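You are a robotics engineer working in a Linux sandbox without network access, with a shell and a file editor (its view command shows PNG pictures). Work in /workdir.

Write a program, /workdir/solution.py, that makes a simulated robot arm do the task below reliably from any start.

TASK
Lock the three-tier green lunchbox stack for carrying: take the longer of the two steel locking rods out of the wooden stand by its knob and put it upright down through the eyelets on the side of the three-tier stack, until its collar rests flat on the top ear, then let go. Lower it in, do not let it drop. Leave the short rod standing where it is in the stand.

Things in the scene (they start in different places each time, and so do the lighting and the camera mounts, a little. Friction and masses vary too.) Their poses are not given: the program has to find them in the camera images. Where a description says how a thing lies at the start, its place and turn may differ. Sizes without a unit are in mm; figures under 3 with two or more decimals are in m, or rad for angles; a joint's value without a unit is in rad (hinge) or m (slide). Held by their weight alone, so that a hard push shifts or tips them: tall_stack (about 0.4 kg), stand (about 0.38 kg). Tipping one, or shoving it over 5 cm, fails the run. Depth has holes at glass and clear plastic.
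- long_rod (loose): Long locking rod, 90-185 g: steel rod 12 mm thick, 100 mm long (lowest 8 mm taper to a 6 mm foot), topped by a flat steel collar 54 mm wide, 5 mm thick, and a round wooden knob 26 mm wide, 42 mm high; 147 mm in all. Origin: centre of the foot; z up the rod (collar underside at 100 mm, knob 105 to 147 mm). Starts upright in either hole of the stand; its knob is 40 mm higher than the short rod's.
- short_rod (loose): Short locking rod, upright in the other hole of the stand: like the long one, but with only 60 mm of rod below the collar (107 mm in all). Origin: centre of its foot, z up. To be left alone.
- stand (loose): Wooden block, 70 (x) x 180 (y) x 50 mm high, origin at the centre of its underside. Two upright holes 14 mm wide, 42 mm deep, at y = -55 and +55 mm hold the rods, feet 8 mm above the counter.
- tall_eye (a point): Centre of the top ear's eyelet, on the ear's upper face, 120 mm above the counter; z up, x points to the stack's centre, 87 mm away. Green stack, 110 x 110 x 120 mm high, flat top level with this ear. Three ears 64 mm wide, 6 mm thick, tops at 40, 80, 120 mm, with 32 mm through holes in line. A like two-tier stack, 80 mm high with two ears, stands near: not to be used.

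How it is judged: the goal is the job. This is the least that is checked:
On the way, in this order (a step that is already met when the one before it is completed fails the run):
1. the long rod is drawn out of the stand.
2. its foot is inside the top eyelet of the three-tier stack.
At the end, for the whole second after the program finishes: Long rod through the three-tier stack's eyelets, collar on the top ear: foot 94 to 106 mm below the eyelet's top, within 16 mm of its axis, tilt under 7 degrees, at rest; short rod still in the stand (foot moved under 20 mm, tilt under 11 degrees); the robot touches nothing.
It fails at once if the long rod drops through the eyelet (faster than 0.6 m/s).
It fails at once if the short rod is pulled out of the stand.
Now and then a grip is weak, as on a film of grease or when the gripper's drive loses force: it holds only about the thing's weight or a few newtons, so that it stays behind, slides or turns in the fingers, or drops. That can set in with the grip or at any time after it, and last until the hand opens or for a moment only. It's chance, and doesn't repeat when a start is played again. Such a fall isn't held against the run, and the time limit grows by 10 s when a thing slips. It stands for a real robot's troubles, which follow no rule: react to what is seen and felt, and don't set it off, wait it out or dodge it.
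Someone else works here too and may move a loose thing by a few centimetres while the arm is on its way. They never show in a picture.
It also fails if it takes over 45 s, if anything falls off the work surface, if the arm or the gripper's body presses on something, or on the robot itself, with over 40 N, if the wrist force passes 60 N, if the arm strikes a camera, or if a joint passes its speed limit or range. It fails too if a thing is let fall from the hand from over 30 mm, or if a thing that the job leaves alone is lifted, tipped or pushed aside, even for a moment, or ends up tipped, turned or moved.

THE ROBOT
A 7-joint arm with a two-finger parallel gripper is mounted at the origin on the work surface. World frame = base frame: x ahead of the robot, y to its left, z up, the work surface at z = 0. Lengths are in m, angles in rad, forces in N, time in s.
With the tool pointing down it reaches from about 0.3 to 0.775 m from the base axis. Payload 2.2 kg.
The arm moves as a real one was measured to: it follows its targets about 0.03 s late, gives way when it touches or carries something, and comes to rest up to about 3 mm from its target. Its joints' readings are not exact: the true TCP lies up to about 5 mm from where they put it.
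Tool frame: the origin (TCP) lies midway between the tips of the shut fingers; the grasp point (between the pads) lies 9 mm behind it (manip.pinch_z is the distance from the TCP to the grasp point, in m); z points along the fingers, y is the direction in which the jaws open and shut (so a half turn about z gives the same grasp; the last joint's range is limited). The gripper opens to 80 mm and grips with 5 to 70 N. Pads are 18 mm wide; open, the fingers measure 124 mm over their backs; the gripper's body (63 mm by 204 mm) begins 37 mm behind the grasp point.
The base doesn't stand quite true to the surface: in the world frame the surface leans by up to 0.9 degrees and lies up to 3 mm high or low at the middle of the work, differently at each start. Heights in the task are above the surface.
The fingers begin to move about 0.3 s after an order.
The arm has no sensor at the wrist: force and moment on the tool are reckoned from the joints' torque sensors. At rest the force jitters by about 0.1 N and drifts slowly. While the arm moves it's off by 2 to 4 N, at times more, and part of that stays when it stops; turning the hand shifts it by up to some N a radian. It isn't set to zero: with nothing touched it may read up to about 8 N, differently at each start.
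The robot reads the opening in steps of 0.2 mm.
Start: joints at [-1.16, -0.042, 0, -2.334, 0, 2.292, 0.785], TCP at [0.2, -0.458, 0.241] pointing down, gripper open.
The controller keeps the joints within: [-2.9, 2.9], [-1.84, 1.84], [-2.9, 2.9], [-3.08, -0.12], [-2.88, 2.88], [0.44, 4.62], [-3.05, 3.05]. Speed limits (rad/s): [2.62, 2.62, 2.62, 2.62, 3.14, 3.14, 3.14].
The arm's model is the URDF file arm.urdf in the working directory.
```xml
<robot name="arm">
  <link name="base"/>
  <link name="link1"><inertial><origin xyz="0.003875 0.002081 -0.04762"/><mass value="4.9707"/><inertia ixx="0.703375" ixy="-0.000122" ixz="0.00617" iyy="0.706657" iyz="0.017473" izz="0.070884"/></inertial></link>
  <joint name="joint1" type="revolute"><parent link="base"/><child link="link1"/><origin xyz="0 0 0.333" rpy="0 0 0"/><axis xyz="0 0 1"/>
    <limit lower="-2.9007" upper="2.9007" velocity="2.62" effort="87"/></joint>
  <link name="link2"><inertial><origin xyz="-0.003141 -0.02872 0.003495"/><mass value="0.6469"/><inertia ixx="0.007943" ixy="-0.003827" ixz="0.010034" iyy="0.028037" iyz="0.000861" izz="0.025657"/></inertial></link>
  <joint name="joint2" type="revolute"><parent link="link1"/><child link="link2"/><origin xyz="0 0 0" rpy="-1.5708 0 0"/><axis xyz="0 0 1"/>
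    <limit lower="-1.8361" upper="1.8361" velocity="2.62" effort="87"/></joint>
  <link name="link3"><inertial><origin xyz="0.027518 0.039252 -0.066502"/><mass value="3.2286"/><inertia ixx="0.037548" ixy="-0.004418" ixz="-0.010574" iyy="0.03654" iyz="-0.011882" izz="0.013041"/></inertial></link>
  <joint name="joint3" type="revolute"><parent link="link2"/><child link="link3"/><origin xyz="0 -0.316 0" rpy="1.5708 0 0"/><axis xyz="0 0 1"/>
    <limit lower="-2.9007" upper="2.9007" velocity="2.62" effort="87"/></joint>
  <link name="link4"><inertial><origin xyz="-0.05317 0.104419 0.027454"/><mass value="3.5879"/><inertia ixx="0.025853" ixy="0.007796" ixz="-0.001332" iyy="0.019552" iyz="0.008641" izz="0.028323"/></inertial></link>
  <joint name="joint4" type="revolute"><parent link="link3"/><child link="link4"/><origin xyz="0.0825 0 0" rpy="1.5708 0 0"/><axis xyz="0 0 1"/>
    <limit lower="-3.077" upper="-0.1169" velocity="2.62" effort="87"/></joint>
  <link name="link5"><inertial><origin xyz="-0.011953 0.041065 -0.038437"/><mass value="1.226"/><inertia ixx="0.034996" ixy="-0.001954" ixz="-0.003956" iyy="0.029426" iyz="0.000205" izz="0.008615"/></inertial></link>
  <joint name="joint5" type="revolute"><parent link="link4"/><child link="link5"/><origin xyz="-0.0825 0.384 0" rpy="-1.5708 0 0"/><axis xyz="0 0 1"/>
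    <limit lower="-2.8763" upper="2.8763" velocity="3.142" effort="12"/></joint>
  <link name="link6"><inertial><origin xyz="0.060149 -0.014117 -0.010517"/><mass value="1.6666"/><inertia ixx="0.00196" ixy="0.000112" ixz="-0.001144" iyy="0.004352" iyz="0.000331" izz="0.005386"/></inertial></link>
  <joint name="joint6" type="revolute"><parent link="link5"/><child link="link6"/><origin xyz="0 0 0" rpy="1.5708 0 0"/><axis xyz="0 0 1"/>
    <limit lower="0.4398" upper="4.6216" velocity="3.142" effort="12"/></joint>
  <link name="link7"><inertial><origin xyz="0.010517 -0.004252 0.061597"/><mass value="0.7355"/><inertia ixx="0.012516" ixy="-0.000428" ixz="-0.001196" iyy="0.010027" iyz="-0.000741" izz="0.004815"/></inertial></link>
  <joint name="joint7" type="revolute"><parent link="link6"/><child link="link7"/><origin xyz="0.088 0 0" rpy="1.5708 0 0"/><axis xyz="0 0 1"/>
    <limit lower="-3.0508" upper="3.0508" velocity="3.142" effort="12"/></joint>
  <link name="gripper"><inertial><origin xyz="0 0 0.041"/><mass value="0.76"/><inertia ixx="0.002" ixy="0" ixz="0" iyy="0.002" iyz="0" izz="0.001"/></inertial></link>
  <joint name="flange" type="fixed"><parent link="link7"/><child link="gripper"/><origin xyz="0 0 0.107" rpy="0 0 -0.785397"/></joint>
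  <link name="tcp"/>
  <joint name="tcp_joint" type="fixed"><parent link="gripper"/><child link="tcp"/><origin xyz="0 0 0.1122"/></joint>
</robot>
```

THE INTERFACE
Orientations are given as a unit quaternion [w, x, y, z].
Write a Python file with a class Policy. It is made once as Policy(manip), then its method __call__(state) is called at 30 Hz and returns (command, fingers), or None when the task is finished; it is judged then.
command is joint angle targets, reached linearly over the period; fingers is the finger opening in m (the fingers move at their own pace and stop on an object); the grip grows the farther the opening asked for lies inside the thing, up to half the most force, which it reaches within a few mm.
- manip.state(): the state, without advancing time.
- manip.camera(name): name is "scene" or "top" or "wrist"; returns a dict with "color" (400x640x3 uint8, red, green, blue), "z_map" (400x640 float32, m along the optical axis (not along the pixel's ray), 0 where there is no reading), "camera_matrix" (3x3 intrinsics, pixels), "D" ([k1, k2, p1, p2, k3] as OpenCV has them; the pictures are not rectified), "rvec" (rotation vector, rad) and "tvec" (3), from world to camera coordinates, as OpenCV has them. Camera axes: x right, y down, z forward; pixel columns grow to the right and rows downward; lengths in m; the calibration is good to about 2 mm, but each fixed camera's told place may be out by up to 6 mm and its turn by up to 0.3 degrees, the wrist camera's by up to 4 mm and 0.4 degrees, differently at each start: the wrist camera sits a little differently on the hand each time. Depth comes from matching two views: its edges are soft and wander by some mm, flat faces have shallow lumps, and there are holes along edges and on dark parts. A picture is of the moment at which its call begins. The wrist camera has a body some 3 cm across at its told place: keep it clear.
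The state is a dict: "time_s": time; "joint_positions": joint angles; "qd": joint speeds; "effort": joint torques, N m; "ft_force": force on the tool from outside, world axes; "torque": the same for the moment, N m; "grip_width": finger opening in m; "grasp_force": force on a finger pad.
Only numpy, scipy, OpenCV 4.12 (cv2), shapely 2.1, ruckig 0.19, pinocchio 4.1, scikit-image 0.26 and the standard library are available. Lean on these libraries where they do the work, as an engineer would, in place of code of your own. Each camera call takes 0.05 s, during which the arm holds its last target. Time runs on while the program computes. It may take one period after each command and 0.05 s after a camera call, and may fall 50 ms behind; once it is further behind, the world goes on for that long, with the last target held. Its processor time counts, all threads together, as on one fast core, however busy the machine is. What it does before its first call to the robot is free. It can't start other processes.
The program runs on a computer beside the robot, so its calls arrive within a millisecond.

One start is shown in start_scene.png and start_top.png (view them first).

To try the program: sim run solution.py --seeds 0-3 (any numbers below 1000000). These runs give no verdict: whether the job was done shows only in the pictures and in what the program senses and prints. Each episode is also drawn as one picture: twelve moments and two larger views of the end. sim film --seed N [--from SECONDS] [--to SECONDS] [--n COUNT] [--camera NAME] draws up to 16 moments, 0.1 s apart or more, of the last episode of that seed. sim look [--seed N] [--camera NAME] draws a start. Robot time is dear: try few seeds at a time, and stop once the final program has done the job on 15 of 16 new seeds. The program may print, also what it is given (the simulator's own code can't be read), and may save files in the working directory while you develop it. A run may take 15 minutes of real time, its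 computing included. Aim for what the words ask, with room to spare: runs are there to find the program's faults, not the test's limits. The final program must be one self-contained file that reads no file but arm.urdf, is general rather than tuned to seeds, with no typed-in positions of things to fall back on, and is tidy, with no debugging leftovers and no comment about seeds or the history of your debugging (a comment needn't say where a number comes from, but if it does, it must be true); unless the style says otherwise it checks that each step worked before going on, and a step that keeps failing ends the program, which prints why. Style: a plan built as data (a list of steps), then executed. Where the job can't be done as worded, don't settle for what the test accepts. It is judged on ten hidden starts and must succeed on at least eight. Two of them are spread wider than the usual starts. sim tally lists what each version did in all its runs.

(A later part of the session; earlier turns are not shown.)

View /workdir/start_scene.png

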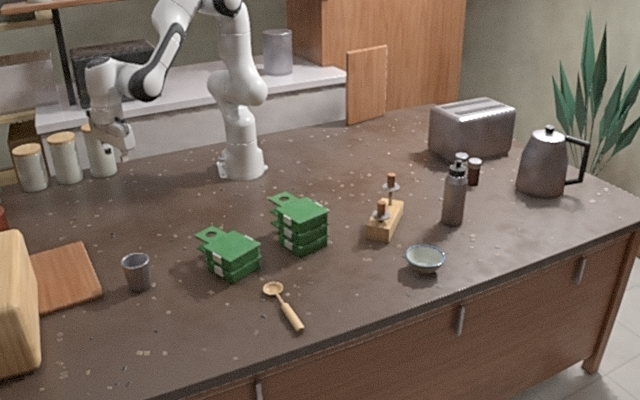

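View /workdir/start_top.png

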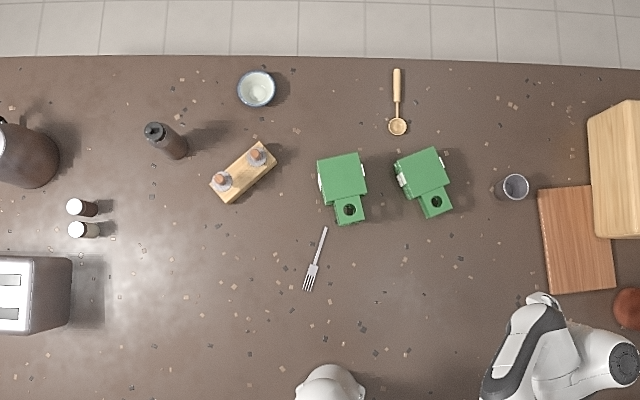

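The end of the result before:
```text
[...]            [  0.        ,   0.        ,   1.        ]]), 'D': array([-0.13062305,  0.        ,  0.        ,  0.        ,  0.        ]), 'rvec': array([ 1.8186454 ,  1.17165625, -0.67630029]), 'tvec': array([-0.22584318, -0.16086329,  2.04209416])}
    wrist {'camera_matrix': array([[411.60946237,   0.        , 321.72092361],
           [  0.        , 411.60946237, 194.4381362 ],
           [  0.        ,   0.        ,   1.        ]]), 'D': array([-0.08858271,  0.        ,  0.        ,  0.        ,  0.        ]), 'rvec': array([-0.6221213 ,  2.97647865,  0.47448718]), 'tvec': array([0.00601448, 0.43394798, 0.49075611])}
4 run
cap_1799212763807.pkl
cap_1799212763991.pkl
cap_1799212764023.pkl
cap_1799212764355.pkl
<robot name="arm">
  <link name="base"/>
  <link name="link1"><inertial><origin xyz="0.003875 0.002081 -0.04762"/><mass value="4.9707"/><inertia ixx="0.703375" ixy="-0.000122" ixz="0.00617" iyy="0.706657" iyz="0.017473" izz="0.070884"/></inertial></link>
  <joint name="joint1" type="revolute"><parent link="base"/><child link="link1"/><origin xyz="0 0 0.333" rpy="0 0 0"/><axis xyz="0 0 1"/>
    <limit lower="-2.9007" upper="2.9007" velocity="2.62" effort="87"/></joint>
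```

```bash
cd /workdir; cat > v.py <<'E'
import pickle,glob,numpy as np,cv2,pinocchio as pin
np.set_printoptions(precision=4,suppress=True)
def cloud(c):
    h,w=c['z_map'].shape
    uv=np.stack(np.meshgrid(np.arange(w),np.arange(h)),-1).reshape(-1,1,2).astype(np.float32)
    r=cv2.undistortPoints(uv,c['camera_matrix'],c['D']).reshape(h,w,2)
    p=np.dstack([r,np.ones((h,w))])*c['z_map'][...,None]
    R=cv2.Rodrigues(c['rvec'])[0]
    return (p-c['tvec'])@R
if __name__=='__main__':
  m=pin.buildModelFromUrdf('arm.urdf');dd=m.createData()
  rows=[]
  for f in sorted(glob.glob('data/cap*')):
    d=pickle.load(open(f,'rb'))
    pin.framesForwardKinematics(m,dd,d['st']['joint_positions']);T=dd.oMf[m.getFrameId('tcp')]
    for n in('top','scene','wrist'):
        c=d[n];R=cv2.Rodrigues(c['rvec'])[0];print(n,-R.T@c['tvec'])
    print(T.rotation, T.rotation.T@R.T, T.rotation.T@(-R.T@c['tvec']-T.translation))
    P=cloud(d['top']);z=P[...,2]
    v=cv2.applyColorMap(np.clip((z+.01)/.18*255,0,255).astype(np.uint8),cv2.COLORMAP_TURBO);v[d['top']['z_map']==0]=0
    rows.append(np.hstack([cv2.resize(x[110:280,170:490],None,fx=2.5,fy=2.5,interpolation=cv2.INTER_NEAREST) for x in(d['top']['color'][...,::-1],v)]))
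  cv2.imwrite('m.png',np.vstack(rows))
E
python v.py
```

View /workdir/m.png

```text
top [0.3456 0.0304 1.2483]
scene [ 1.7863 -0.5756  0.8167]
wrist [ 0.2317 -0.5154  0.3316]
[[ 0.3993 -0.9168 -0.0007]
 [-0.9168 -0.3993  0.0018]
 [-0.0019 -0.     -1.    ]] [[ 0.0013 -0.9511 -0.309 ]
 [ 1.      0.0013  0.    ]
 [ 0.0004 -0.309   0.9511]] [ 0.0656 -0.0066 -0.0912]
top [0.336  0.0241 1.2479]
scene [ 1.7789 -0.5679  0.8718]
wrist [ 0.2316 -0.5154  0.3316]
[[ 0.3993 -0.9168 -0.0007]
 [-0.9168 -0.3993  0.0018]
 [-0.0019 -0.     -1.    ]] [[ 0.0013 -0.9511 -0.309 ]
 [ 1.      0.0014  0.0001]
 [ 0.0004 -0.309   0.9511]] [ 0.0656 -0.0066 -0.0912]
top [0.3383 0.0333 1.2508]
scene [ 1.7903 -0.5576  0.8531]
wrist [ 0.2317 -0.5154  0.3316]
[[ 0.3993 -0.9168 -0.0007]
 [-0.9168 -0.3993  0.0017]
 [-0.0019 -0.     -1.    ]] [[ 0.0012 -0.951  -0.309 ]
 [ 1.      0.0013  0.    ]
 [ 0.0004 -0.309   0.951 ]] [ 0.0655 -0.0066 -0.0912]
top [0.348  0.0085 1.2279]
scene [ 1.7735 -0.5621  0.8681]
wrist [ 0.2316 -0.5154  0.3316]
[[ 0.3993 -0.9168 -0.0007]
 [-0.9168 -0.3993  0.0018]
 [-0.0019 -0.     -1.    ]] [[ 0.0013 -0.9511 -0.309 ]
 [ 1.      0.0013  0.    ]
 [ 0.0004 -0.309   0.9511]] [ 0.0656 -0.0066 -0.0912]
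```

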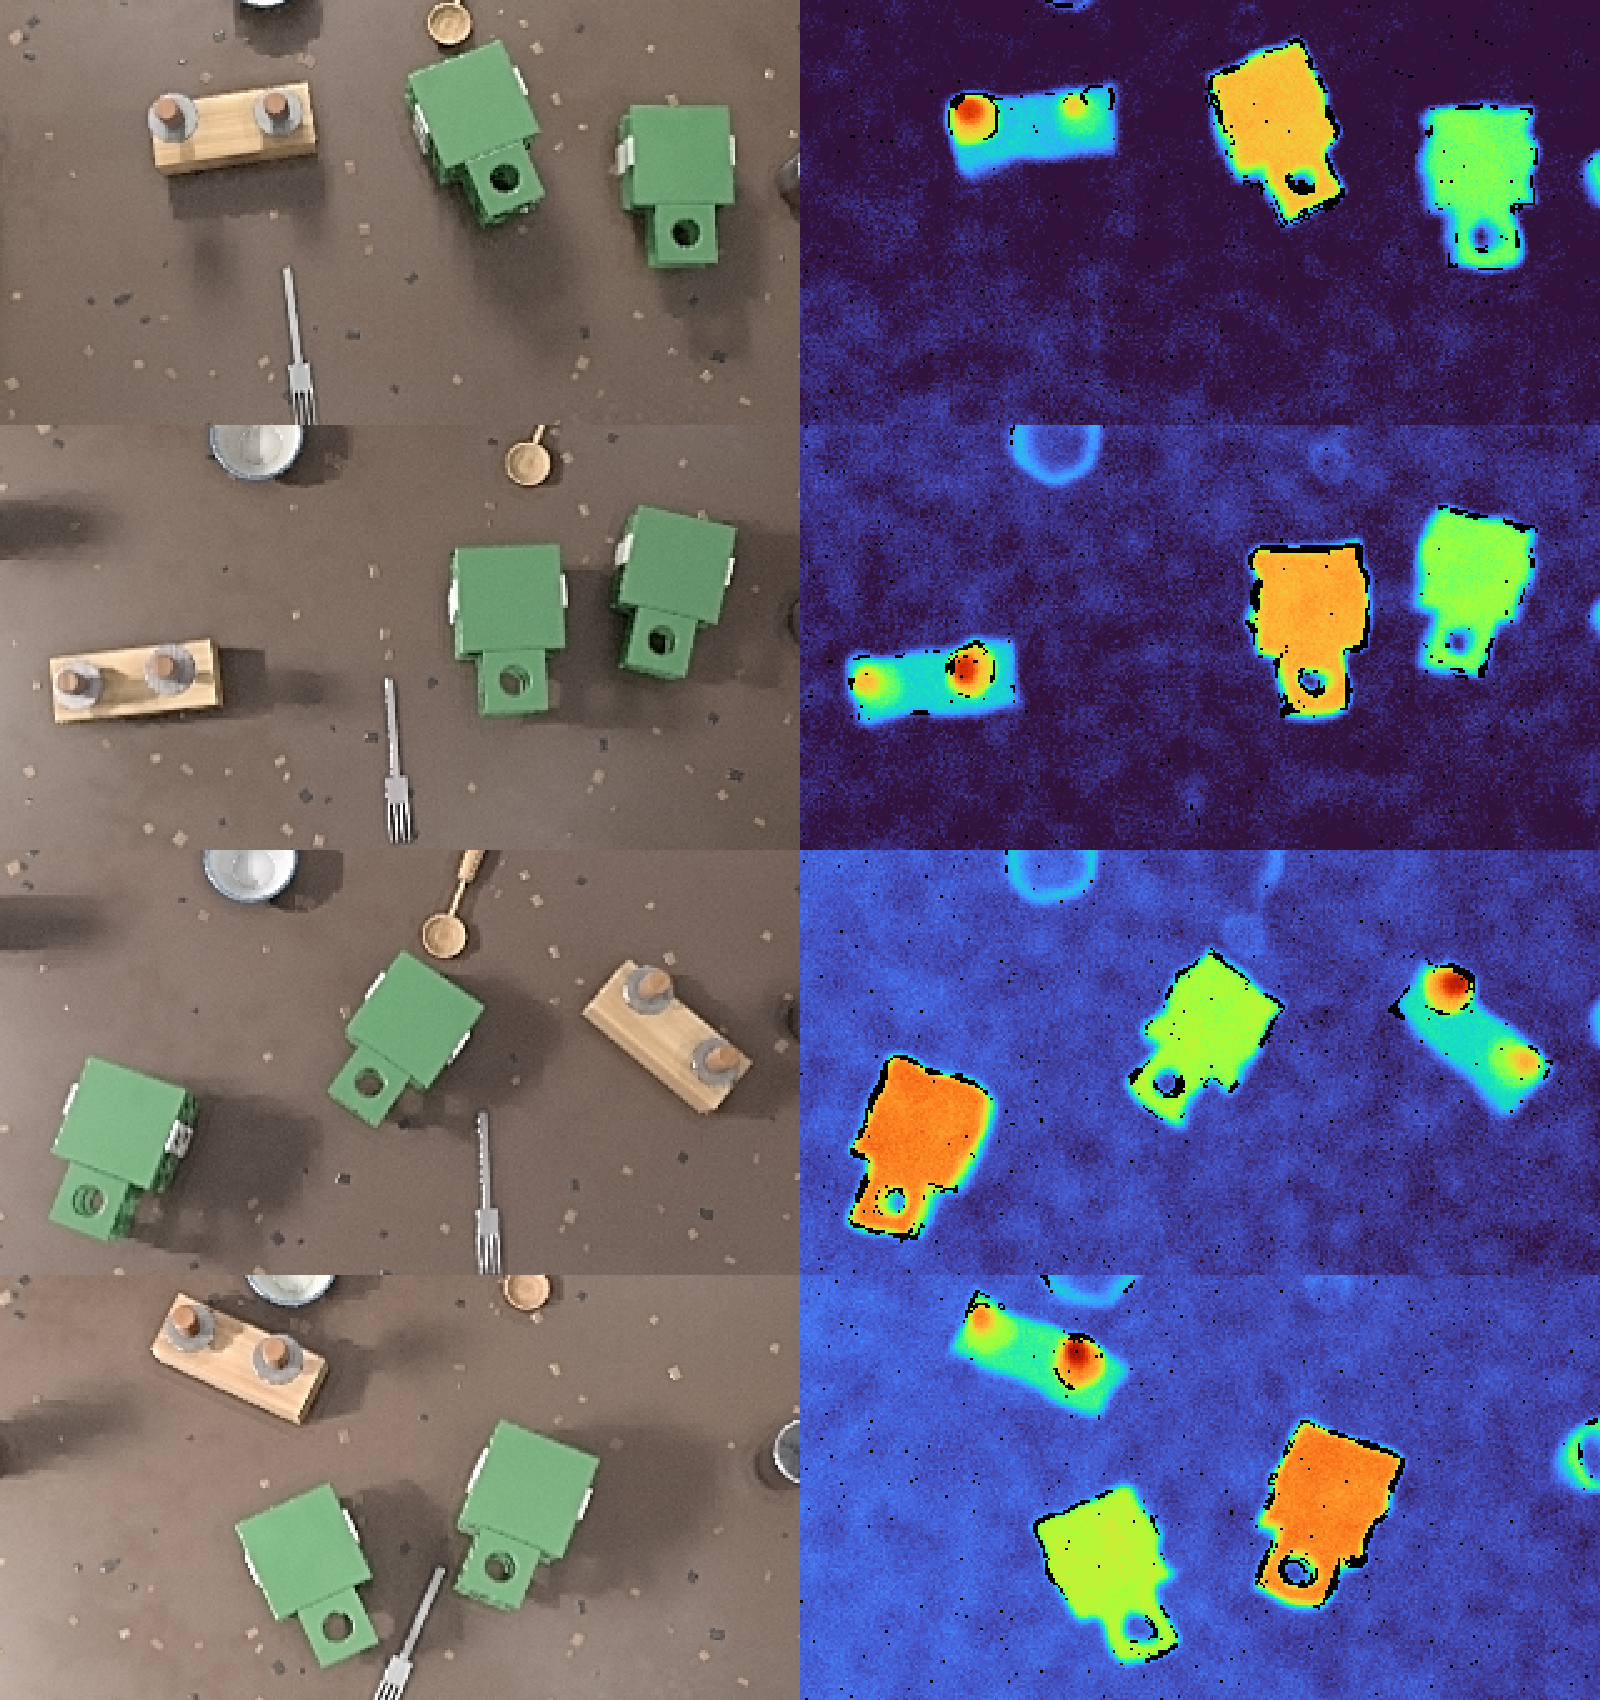

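```bash
cd /workdir; cat > explore.py <<'E'
import pickle,time,numpy as np,cv2,pinocchio as pin
from scipy import ndimage as ndi
from scipy.spatial.transform import Rotation as Rot
np.set_printoptions(precision=4,suppress=True)
def cloud(c):
    h,w=c['z_map'].shape
    uv=np.stack(np.meshgrid(np.arange(w),np.arange(h)),-1).reshape(-1,1,2).astype(np.float32)
    r=cv2.undistortPoints(uv,c['camera_matrix'],c['D']).reshape(h,w,2)
    p=np.dstack([r,np.ones((h,w))])*c['z_map'][...,None]
    return (p-c['tvec'])@cv2.Rodrigues(c['rvec'])[0]
def down(y): return Rot.from_euler('z',y).as_matrix()@np.diag([1.,-1,-1])
class Policy:
    def __init__(s,m):
        s.m=m;s.mod=pin.buildModelFromUrdf('arm.urdf');s.d=s.mod.createData();s.f=s.mod.getFrameId('tcp');s.g=s.run();s.w=.08;s.shots=[];s.log=[]
    def fk(s,q):
        pin.framesForwardKinematics(s.mod,s.d,q);return s.d.oMf[s.f].copy()
    def ik(s,T,q):
        for i in range(20):
            C=s.fk(q);e=np.r_[T.translation-C.translation,pin.log3(T.rotation@C.rotation.T)]
            if abs(e).max()<1e-5:break
            J=pin.computeFrameJacobian(s.mod,s.d,q,s.f,pin.LOCAL_WORLD_ALIGNED);q=q+J.T@np.linalg.solve(J@J.T+1e-5*np.eye(6),e)
        return q
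    def __call__(s,st):
        s.st=st;s.log.append((dict(st),getattr(s,'q',None)))
        try: next(s.g)
        except StopIteration:
            pickle.dump((s.shots,s.log),open(f'data/ex_{int(time.time()*1000)}.pkl','wb'));return None
        return s.q,s.w
    def move(s,p,R,T,wait=8):
        A=s.fk(s.q);n=int(T*30);dr=pin.log3(R@A.rotation.T)
        for i in range(1,n+1):
            u=i/n;u=u**3*(10-15*u+6*u*u)
            s.q=s.ik(pin.SE3(pin.exp3(dr*u)@A.rotation,A.translation+(p-A.translation)*u),s.q);yield
        for i in range(wait):yield
        print('err',(s.fk(s.st['joint_positions']).translation-p)*1000,'F',s.st['ft_force'],s.st['grip_width'],s.st['grasp_force'])
    def shot(s,tag,n='wrist'):
        c=s.m.camera(n);c['T']=s.fk(s.st['joint_positions']).homogeneous;c['tag']=tag;s.shots.append(c);return c
    def run(s):
        s.q=s.st['joint_positions'].copy();s.shot('start')
        c=s.shot('top','top');P=cloud(c);ok=(c['z_map']>0)&(P[...,0]>.25)&(P[...,0]<.78)&(abs(P[...,1])<.42)
        z0=np.median(P[...,2][ok]);h=P[...,2]-z0;r,g,b=c['color'].astype(float).transpose(2,0,1)
        gm=ok&(g>1.2*r)&(abs(h-.12)<.015);gp=P[gm];cen=gp.mean(0);ax=np.linalg.svd(gp[:,:2]-cen[:2],full_matrices=False)[2][0];ax*=np.sign(ax[0])
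        eye=np.r_[cen[:2]-ax*.068,z0+.12]
        km=ok&(r>1.25*g)&(h>.135)&(h<.17);l,n=ndi.label(km);k=P[l==np.argmax(np.bincount(l[km]))].mean(0);k[2]=z0+.155
        print(eye,k,z0)
        R=down(np.arctan2(k[1],k[0]))
        yield from s.move(k+[0,0,.1],R,2.5)
        for dz in(.1,.05,.015):
            if dz<.1: yield from s.move(k+[0,0,dz],R,.6)
            c=s.shot(f'k{dz}');P=cloud(c);m=(c['z_map']>0)&(np.linalg.norm(P[...,:2]-k[:2],axis=2)<.03)&(abs(P[...,2]-k[2])<.015)
            zt=np.percentile(P[m][:,2],80);m&=P[...,2]>zt-.004;k=P[m].mean(0);print('k',k)
        yield from s.move(k-[0,0,.034],R,.9);s.shot('around')
        s.w=0.0
        for i in range(35):yield
        s.shot('closed')
        yield from s.move(k+[0,0,-.02],R,.6);s.shot('lift1')
        yield from s.move(k+[0,0,.12],R,1.5);s.shot('lifted')
        R=down(np.arctan2(eye[1],eye[0]))
        yield from s.move(eye+[0,0,.16],R,2.);s.shot('over');s.shot('scene','scene')
        yield from s.move(eye+[0,0,.13],R,.7);s.shot('over2')
E
sim run explore.py --seeds 0-2
```

```text
seed 0: ran (14.6 s)
  peaks (forces smoothed over 0.04 s; joint_speed as a share of its limit): {'wrist_N': 2.42, 'joint_speed': 0.38}
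  printed:
    [ 0.4347 -0.107   0.1273] [0.6491 0.1208 0.1623] 0.0073286761840221475
    err [-0.555   0.0239 -0.7703] F [-7.8342 -2.8036 -4.504 ] 0.07995000000000001 0.0
    k [0.6454 0.1226 0.1589]
    err [-0.0672 -0.3483 -0.6109] F [-8.8646 -2.6128 -4.1032] 0.07995000000000001 0.0
    k [0.6459 0.1223 0.1591]
    err [-0.0493 -0.1464 -0.7358] F [-7.993  -2.7625 -4.4521] 0.07995000000000001 0.0
    k [0.647  0.1218 0.1591]
    err [-0.7242 -0.3832 -0.7699] F [-7.4977 -3.0522 -3.6049] 0.07995000000000001 0.0
    err [-0.221  -0.309  -1.3972] F [-5.9803 -0.7146 -5.8344] 0.025338000000000003 34.4830022379756
    err [ 0.2631 -0.34   -2.1433] F [-7.2469 -3.0659 -5.4361] 0.025338000000000003 34.435788094997406
    err [-0.0463 -0.1056 -1.6681] F [-4.4125  0.4755 -5.2705] 0.025338000000000003 34.43447973579168
    err [-0.8098  0.4098 -1.55  ] F [-4.3431  0.1637 -4.254 ] 0.025338000000000003 34.43458467721939
seed 1: ran (14.6 s)
  peaks (forces smoothed over 0.04 s; joint_speed as a share of its limit): {'wrist_N': 2.48, 'joint_speed': 0.46}
  printed:
    [ 0.5488 -0.1001  0.1118] [0.6234 0.2526 0.1468] -0.00815247007053098
    err [-0.5134 -0.1771 -0.7356] F [ 0.1839  6.7475 -1.7383] 0.07995000000000001 0.0
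    k [0.6223 0.2535 0.1543]
    err [ 0.0589 -0.3303 -0.7146] F [ 1.3313  6.3549 -1.2105] 0.07995000000000001 0.0
    k [0.6227 0.2533 0.1542]
    err [-0.0362 -0.2685 -0.7442] F [-0.4185  5.4406 -2.1741] 0.07995000000000001 0.0
    k [0.6235 0.2532 0.1542]
    err [-0.6665 -0.6395 -0.7612] F [0.5835 5.038  0.276 ] 0.07995000000000001 0.0
    err [-0.019  -0.6525 -1.4618] F [ 1.9769  5.2947 -1.3533] 0.025584000000000003 34.23382714390755
    err [ 0.3423 -0.3298 -2.213 ] F [ 1.283   5.4101 -2.056 ] 0.025584000000000003 34.23504665493965
    err [ 0.0497 -0.3631 -1.8033] F [ 2.2645  1.4854 -3.4998] 0.025584000000000003 34.23829581588507
    err [-0.7522  0.2398 -1.7959] F [ 2.0612  2.4773 -1.8504] 0.025584000000000003 34.23824977129698
seed 2: ran (14.6 s)
  peaks (forces smoothed over 0.04 s; joint_speed as a share of its limit): {'wrist_N': 2.69, 'joint_speed': 0.39}
  printed:
    [0.3706 0.316  0.1234] [ 0.6013 -0.2657  0.1584] 0.0033864314787190146
    err [-0.5569  0.1714 -0.8304] F [-0.4819  0.7542 -3.1045] 0.07995000000000001 0.0
    k [ 0.5989 -0.2609  0.151 ]
    err [-0.1541  0.0103 -0.5614] F [ 1.1736  0.0117 -1.9047] 0.07995000000000001 0.0
    k [ 0.5991 -0.2612  0.1508]
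    err [ 0.1518  0.0754 -0.7497] F [ 2.1805  1.3962 -0.811 ] 0.07995000000000001 0.0
    k [ 0.5996 -0.2616  0.1506]
    err [-0.5531  0.3052 -0.8641] F [-1.062   1.0862 -1.6195] 0.07995000000000001 0.0
    err [-0.4238 -0.0342 -1.4955] F [-0.6305  0.3829 -5.3403] 0.025338000000000003 34.89067241549492
    err [-0.0063 -0.2641 -2.269 ] F [-0.8253 -0.2966 -4.1658] 0.025338000000000003 34.89159448072314
    err [-0.679  -0.7308 -1.4851] F [ 0.2053  1.4181 -3.7881] 0.025338000000000003 34.890910713002086
    err [-0.8791 -0.8449 -1.5069] F [-2.0903  1.1043 -3.7557] 0.025338000000000003 34.891320057213306
seed 0 drawn, picture: /workdir/pics/film_7_0.png
seed 1 drawn, picture: /workdir/pics/film_7_1.png
seed 2 drawn, picture: /workdir/pics/film_7_2.png
3 run
```

```bash
cd /workdir; cat > v2.py <<'E'
import pickle,glob,sys,numpy as np,cv2
from v import cloud
f=sorted(glob.glob('data/ex_*'))[int(sys.argv[1])]
sh,log=pickle.load(open(f,'rb'));rows=[]
for c in sh:
    if c['tag'] not in sys.argv[2:]:continue
    z=c['z_map'];v=cv2.applyColorMap(np.clip((z-.07)/.3*255,0,255).astype(np.uint8),cv2.COLORMAP_TURBO);v[z==0]=0
    rows.append(np.hstack([c['color'][...,::-1],v]))
cv2.imwrite('m.png',np.vstack(rows))
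E
python v2.py 0 k0.1 k0.05 k0.015 around; cp m.png m1.png;python v2.py 0 closed lifted over over2
```

View /workdir/m1.png

View /workdir/m.png

View /workdir/pics/film_7_0.png

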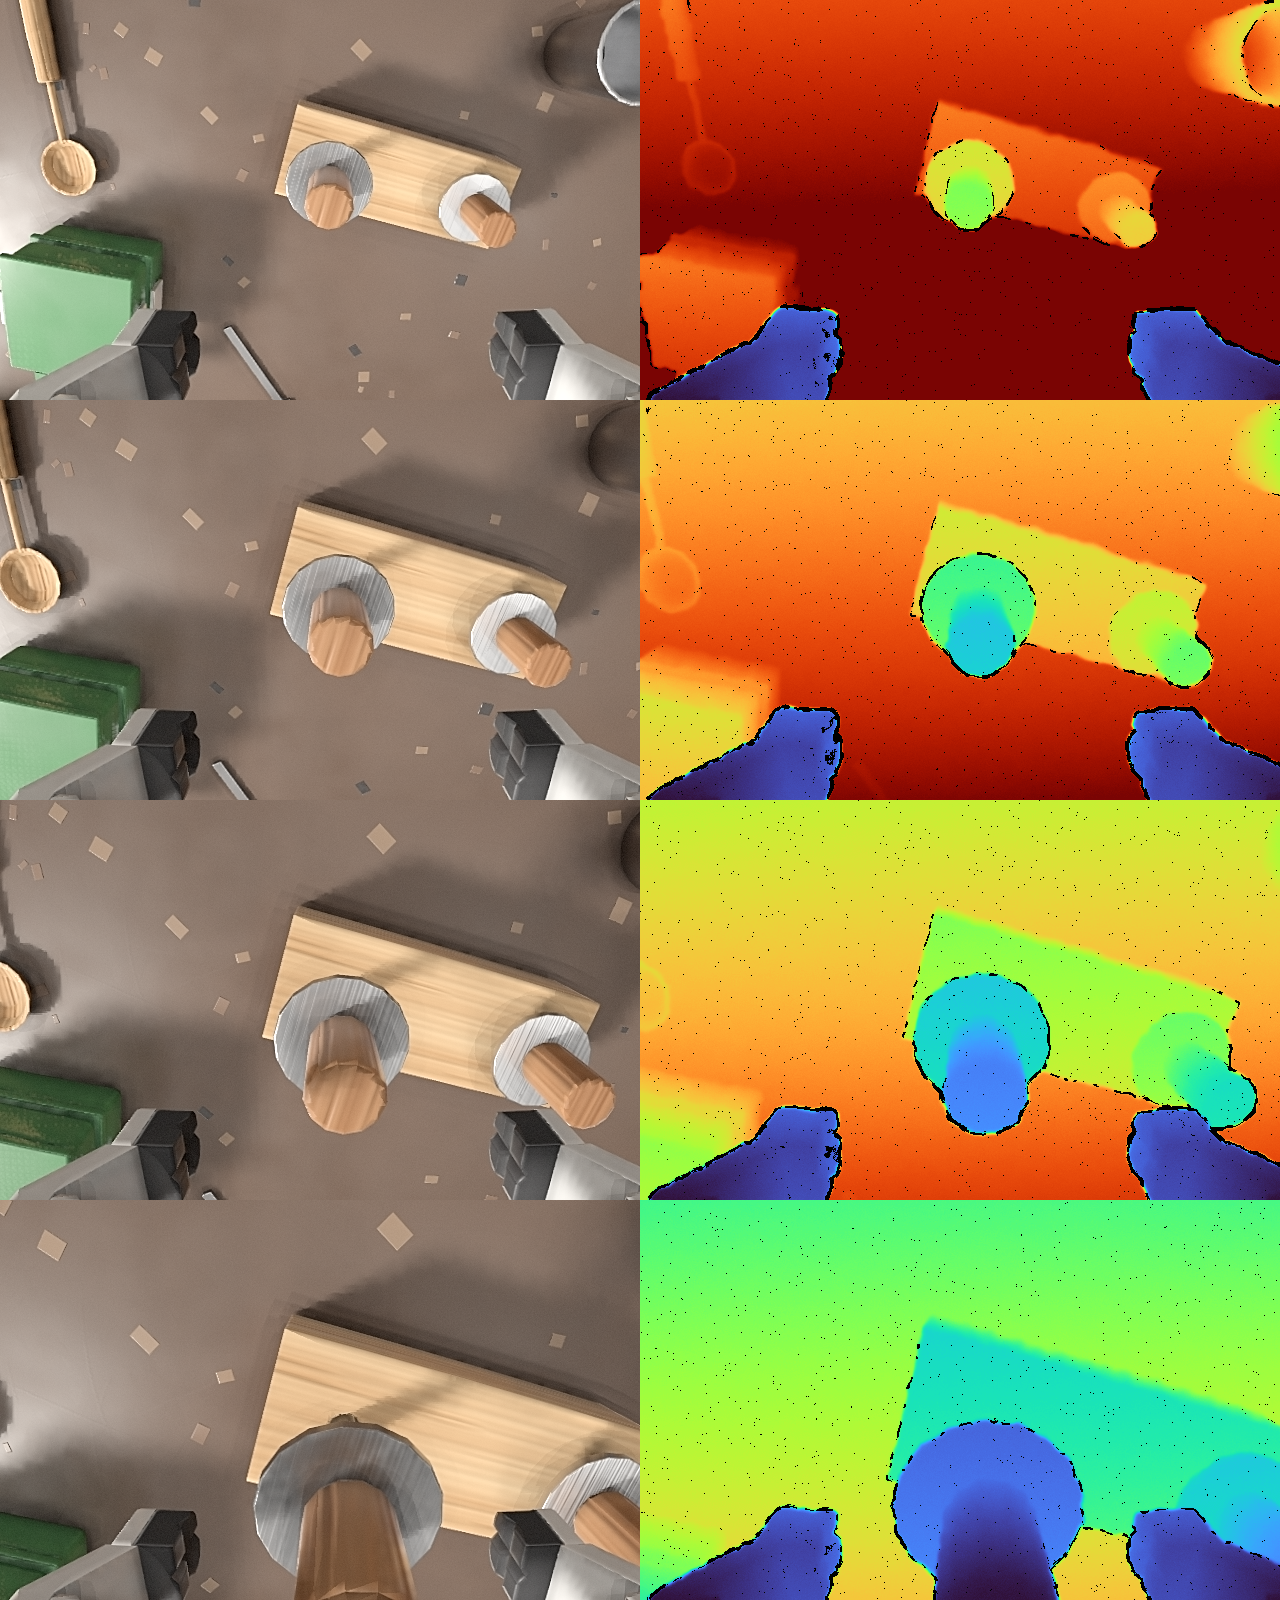

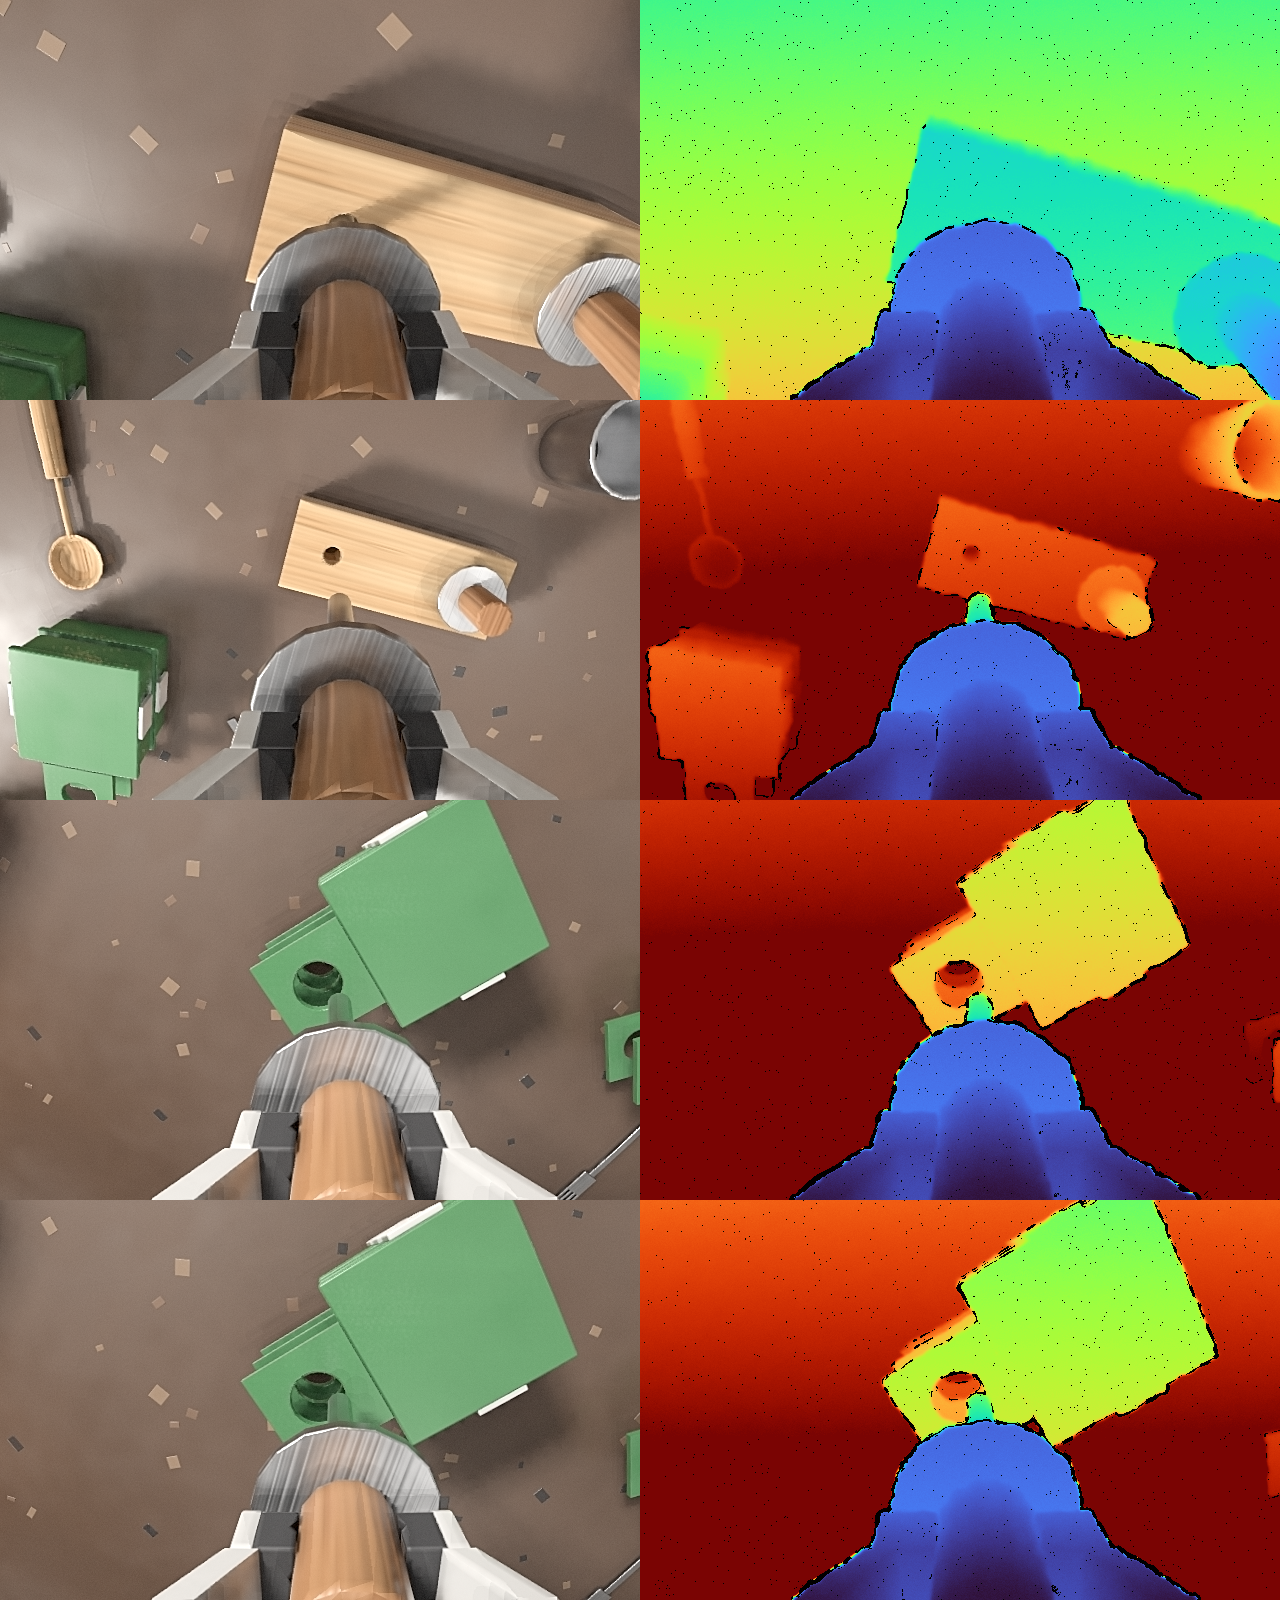

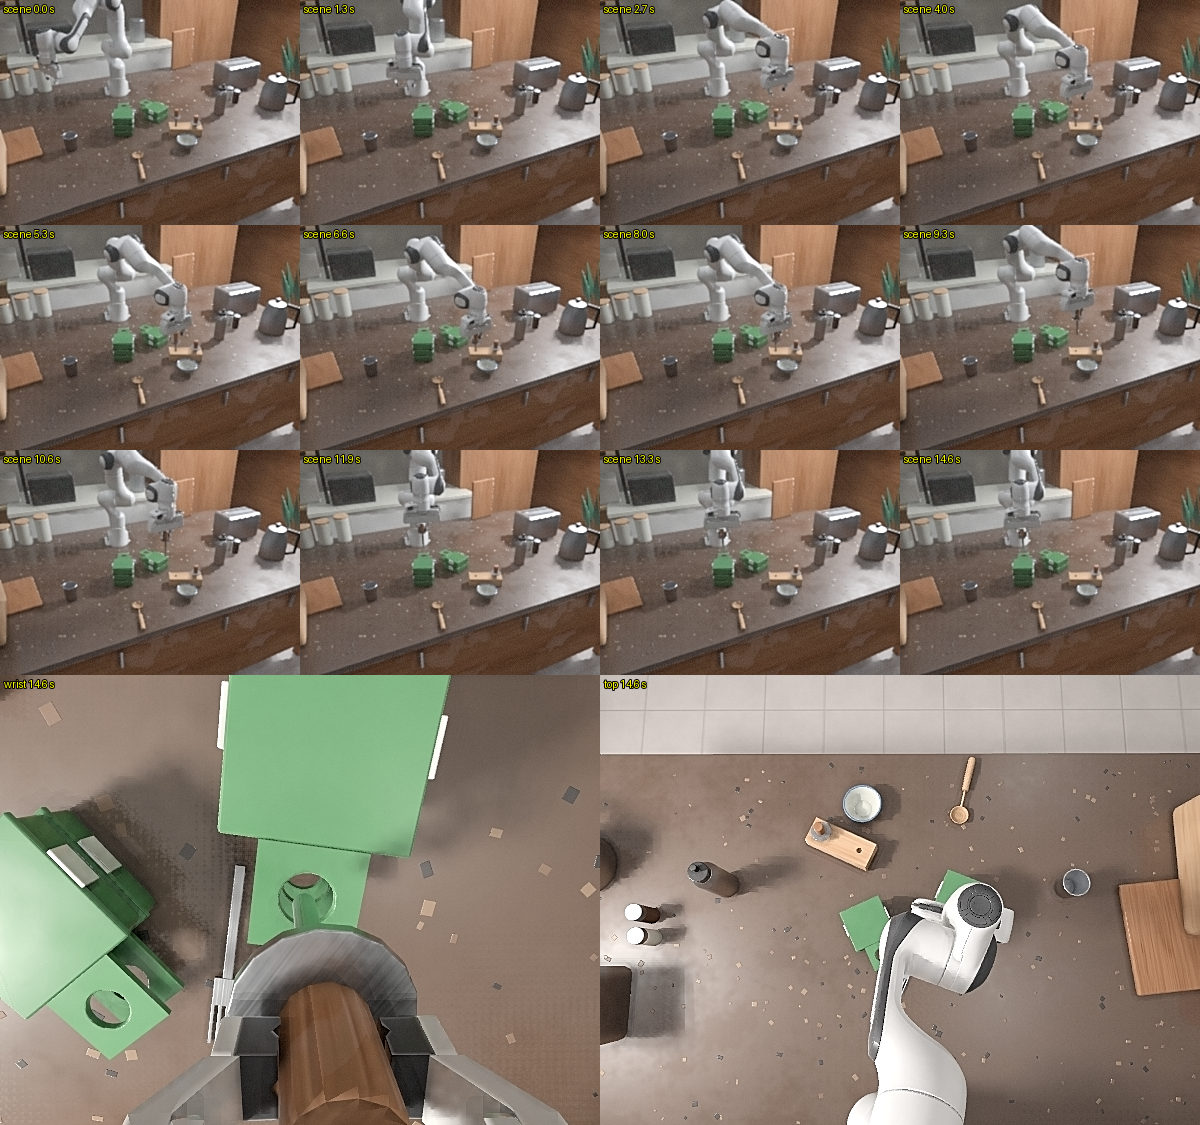

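```bash
cd /workdir; cat > v3.py <<'E'
import pickle,glob,sys,numpy as np,cv2
from v import cloud
ims=[]
for f in sorted(glob.glob('data/ex_*')):
    sh,log=pickle.load(open(f,'rb'));S={c['tag']:c for c in sh}
    def tool(c):
        T=c['T'];return (cloud(c)-T[:3,3])@T[:3,:3]
    c=S['start'];P=tool(c)*1000;z=c['z_map']
    rng=cv2.dilate(z,np.ones((3,3)))-cv2.erode(z,np.ones((3,3)))
    m=(z>0)&(z<.15)&(rng<.003)
    for sg in(1,-1):
        p=P[m&(P[...,1]*sg>0)];t=p[p[:,2]>np.percentile(p[:,2],99)-12]
        print(sg,'ztip',np.percentile(p[:,2],[98,99.8]),'x',np.percentile(t[:,0],[50,80,95]),'y',np.percentile(t[:,1]*sg,[1,5,20,50,95,99]))
    im=np.zeros((400,1400,3),np.uint8)
    def plot(p,col,off):
        for a,b,o in((1,2,(400,300)),(0,2,(1100,300))):
            u=(p[:,a]*5+o[0]).astype(int).clip(0,1399);v=(p[:,b]*5+o[1]-100).astype(int).clip(0,399);im[v,u]=col
    plot(P[m],(255,255,255),0)
    c=S['lifted'];P=tool(c)*1000;z=c['z_map'];rng=cv2.dilate(z,np.ones((3,3)))-cv2.erode(z,np.ones((3,3)));m=(z>0)&(z<.15)&(rng<.003)
    plot(P[m][::3],(0,200,255),0)
    im[200,:]=(0,0,255);im[:,400]=(0,0,255);im[:,1100]=(0,0,255);ims.append(im)
    c=S['k0.1'];P=cloud(c);hsv=cv2.cvtColor(c['color'],cv2.COLOR_RGB2HSV);ok=c['z_map']>.16
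    for n,lo,hi in(('knob',.125,.17),('stand',.044,.056),('table',-.01,.008)):
        m=ok&(P[...,2]>lo)&(P[...,2]<hi);print(n,np.percentile(hsv[m],[5,50,95],axis=0).T.tolist())
    F=np.array([s['ft_force'] for s,q in log]);print(np.round(F[190:300:3,2],1))
cv2.imwrite('m.png',np.vstack(ims))
E
python v3.py
```

View /workdir/m.png

```text
1 ztip [-4.2269 -1.5773] x [4.8789 5.6404 6.0328] y [39.2903 39.5376 40.0323 41.1329 51.1093 52.059 ]
-1 ztip [-4.6917 -2.7235] x [5.1419 5.7548 6.1421] y [39.5926 39.9839 40.6927 44.422  51.9225 52.829 ]
knob [[11.0, 13.0, 14.0], [52.0, 105.0, 117.0], [143.0, 210.0, 233.0]]
stand [[11.0, 16.0, 51.0], [54.0, 88.0, 100.0], [89.0, 235.0, 255.0]]
table [[11.0, 12.0, 14.0], [38.0, 61.0, 70.0], [97.0, 144.0, 181.0]]
[-1.7 -1.6 -1.6 -1.4 -1.5 -1.4 -1.8 -3.9 -4.9 -4.  -4.3 -5.4 -5.5 -5.4
 -5.3 -5.2 -6.3 -6.4 -5.6 -5.3 -6.5 -4.5 -5.8 -5.6 -4.7 -5.  -4.7 -4.
 -3.9 -4.1 -4.3 -4.2 -4.4 -4.5 -5.2 -5.5 -4.4]
1 ztip [-4.7994 -2.583 ] x [5.7018 6.5125 6.9363] y [40.4863 40.7896 41.2599 42.3085 52.1176 53.3321]
-1 ztip [-6.3235 -4.2672] x [5.7976 6.3825 6.7716] y [38.7092 38.9745 39.4679 42.716  50.9901 51.9679]
knob [[11.0, 12.0, 13.0], [55.0, 110.0, 128.0], [102.0, 197.0, 217.0]]
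stand [[14.0, 15.0, 103.0], [63.0, 84.0, 100.0], [108.0, 221.0, 242.0]]
table [[11.0, 12.0, 14.0], [42.0, 62.0, 74.0], [76.0, 126.0, 155.0]]
[-3.6 -3.5 -3.5 -3.4 -3.4 -3.4 -3.6 -5.3 -6.1 -5.6 -4.9 -6.2 -5.7 -5.9
 -6.  -5.7 -5.9 -6.1 -6.2 -6.2 -5.6 -5.4 -5.1 -4.9 -4.8 -4.  -3.6 -4.6
 -5.2 -5.3 -5.5 -5.3 -5.3 -5.1 -5.2 -5.3 -4.6]
1 ztip [-4.9552 -2.1557] x [6.6887 7.4159 7.847 ] y [36.2081 36.5387 37.0032 38.2297 48.2096 49.183 ]
-1 ztip [-5.7778 -4.3733] x [6.6265 7.2001 7.5757] y [42.9778 43.2633 43.8604 47.0807 54.9187 55.7021]
knob [[10.0, 11.0, 12.0], [50.0, 102.0, 107.0], [159.0, 206.0, 218.0]]
stand [[12.0, 16.0, 42.0], [59.0, 87.0, 98.0], [77.0, 233.0, 253.0]]
table [[11.0, 11.0, 12.0], [52.0, 66.0, 78.0], [88.0, 131.0, 148.0]]
[ 0.3  0.4  0.5  0.3  0.4  0.6  0.4 -1.4 -2.1 -1.5 -1.1 -1.7 -1.5 -1.4
 -1.4 -1.5 -2.  -3.5 -2.5 -1.8 -3.1 -2.  -3.  -3.  -1.4 -1.4 -1.5 -2.1
 -2.  -2.2 -2.  -2.1 -2.1 -1.6 -1.7 -2.3 -1.5]
```

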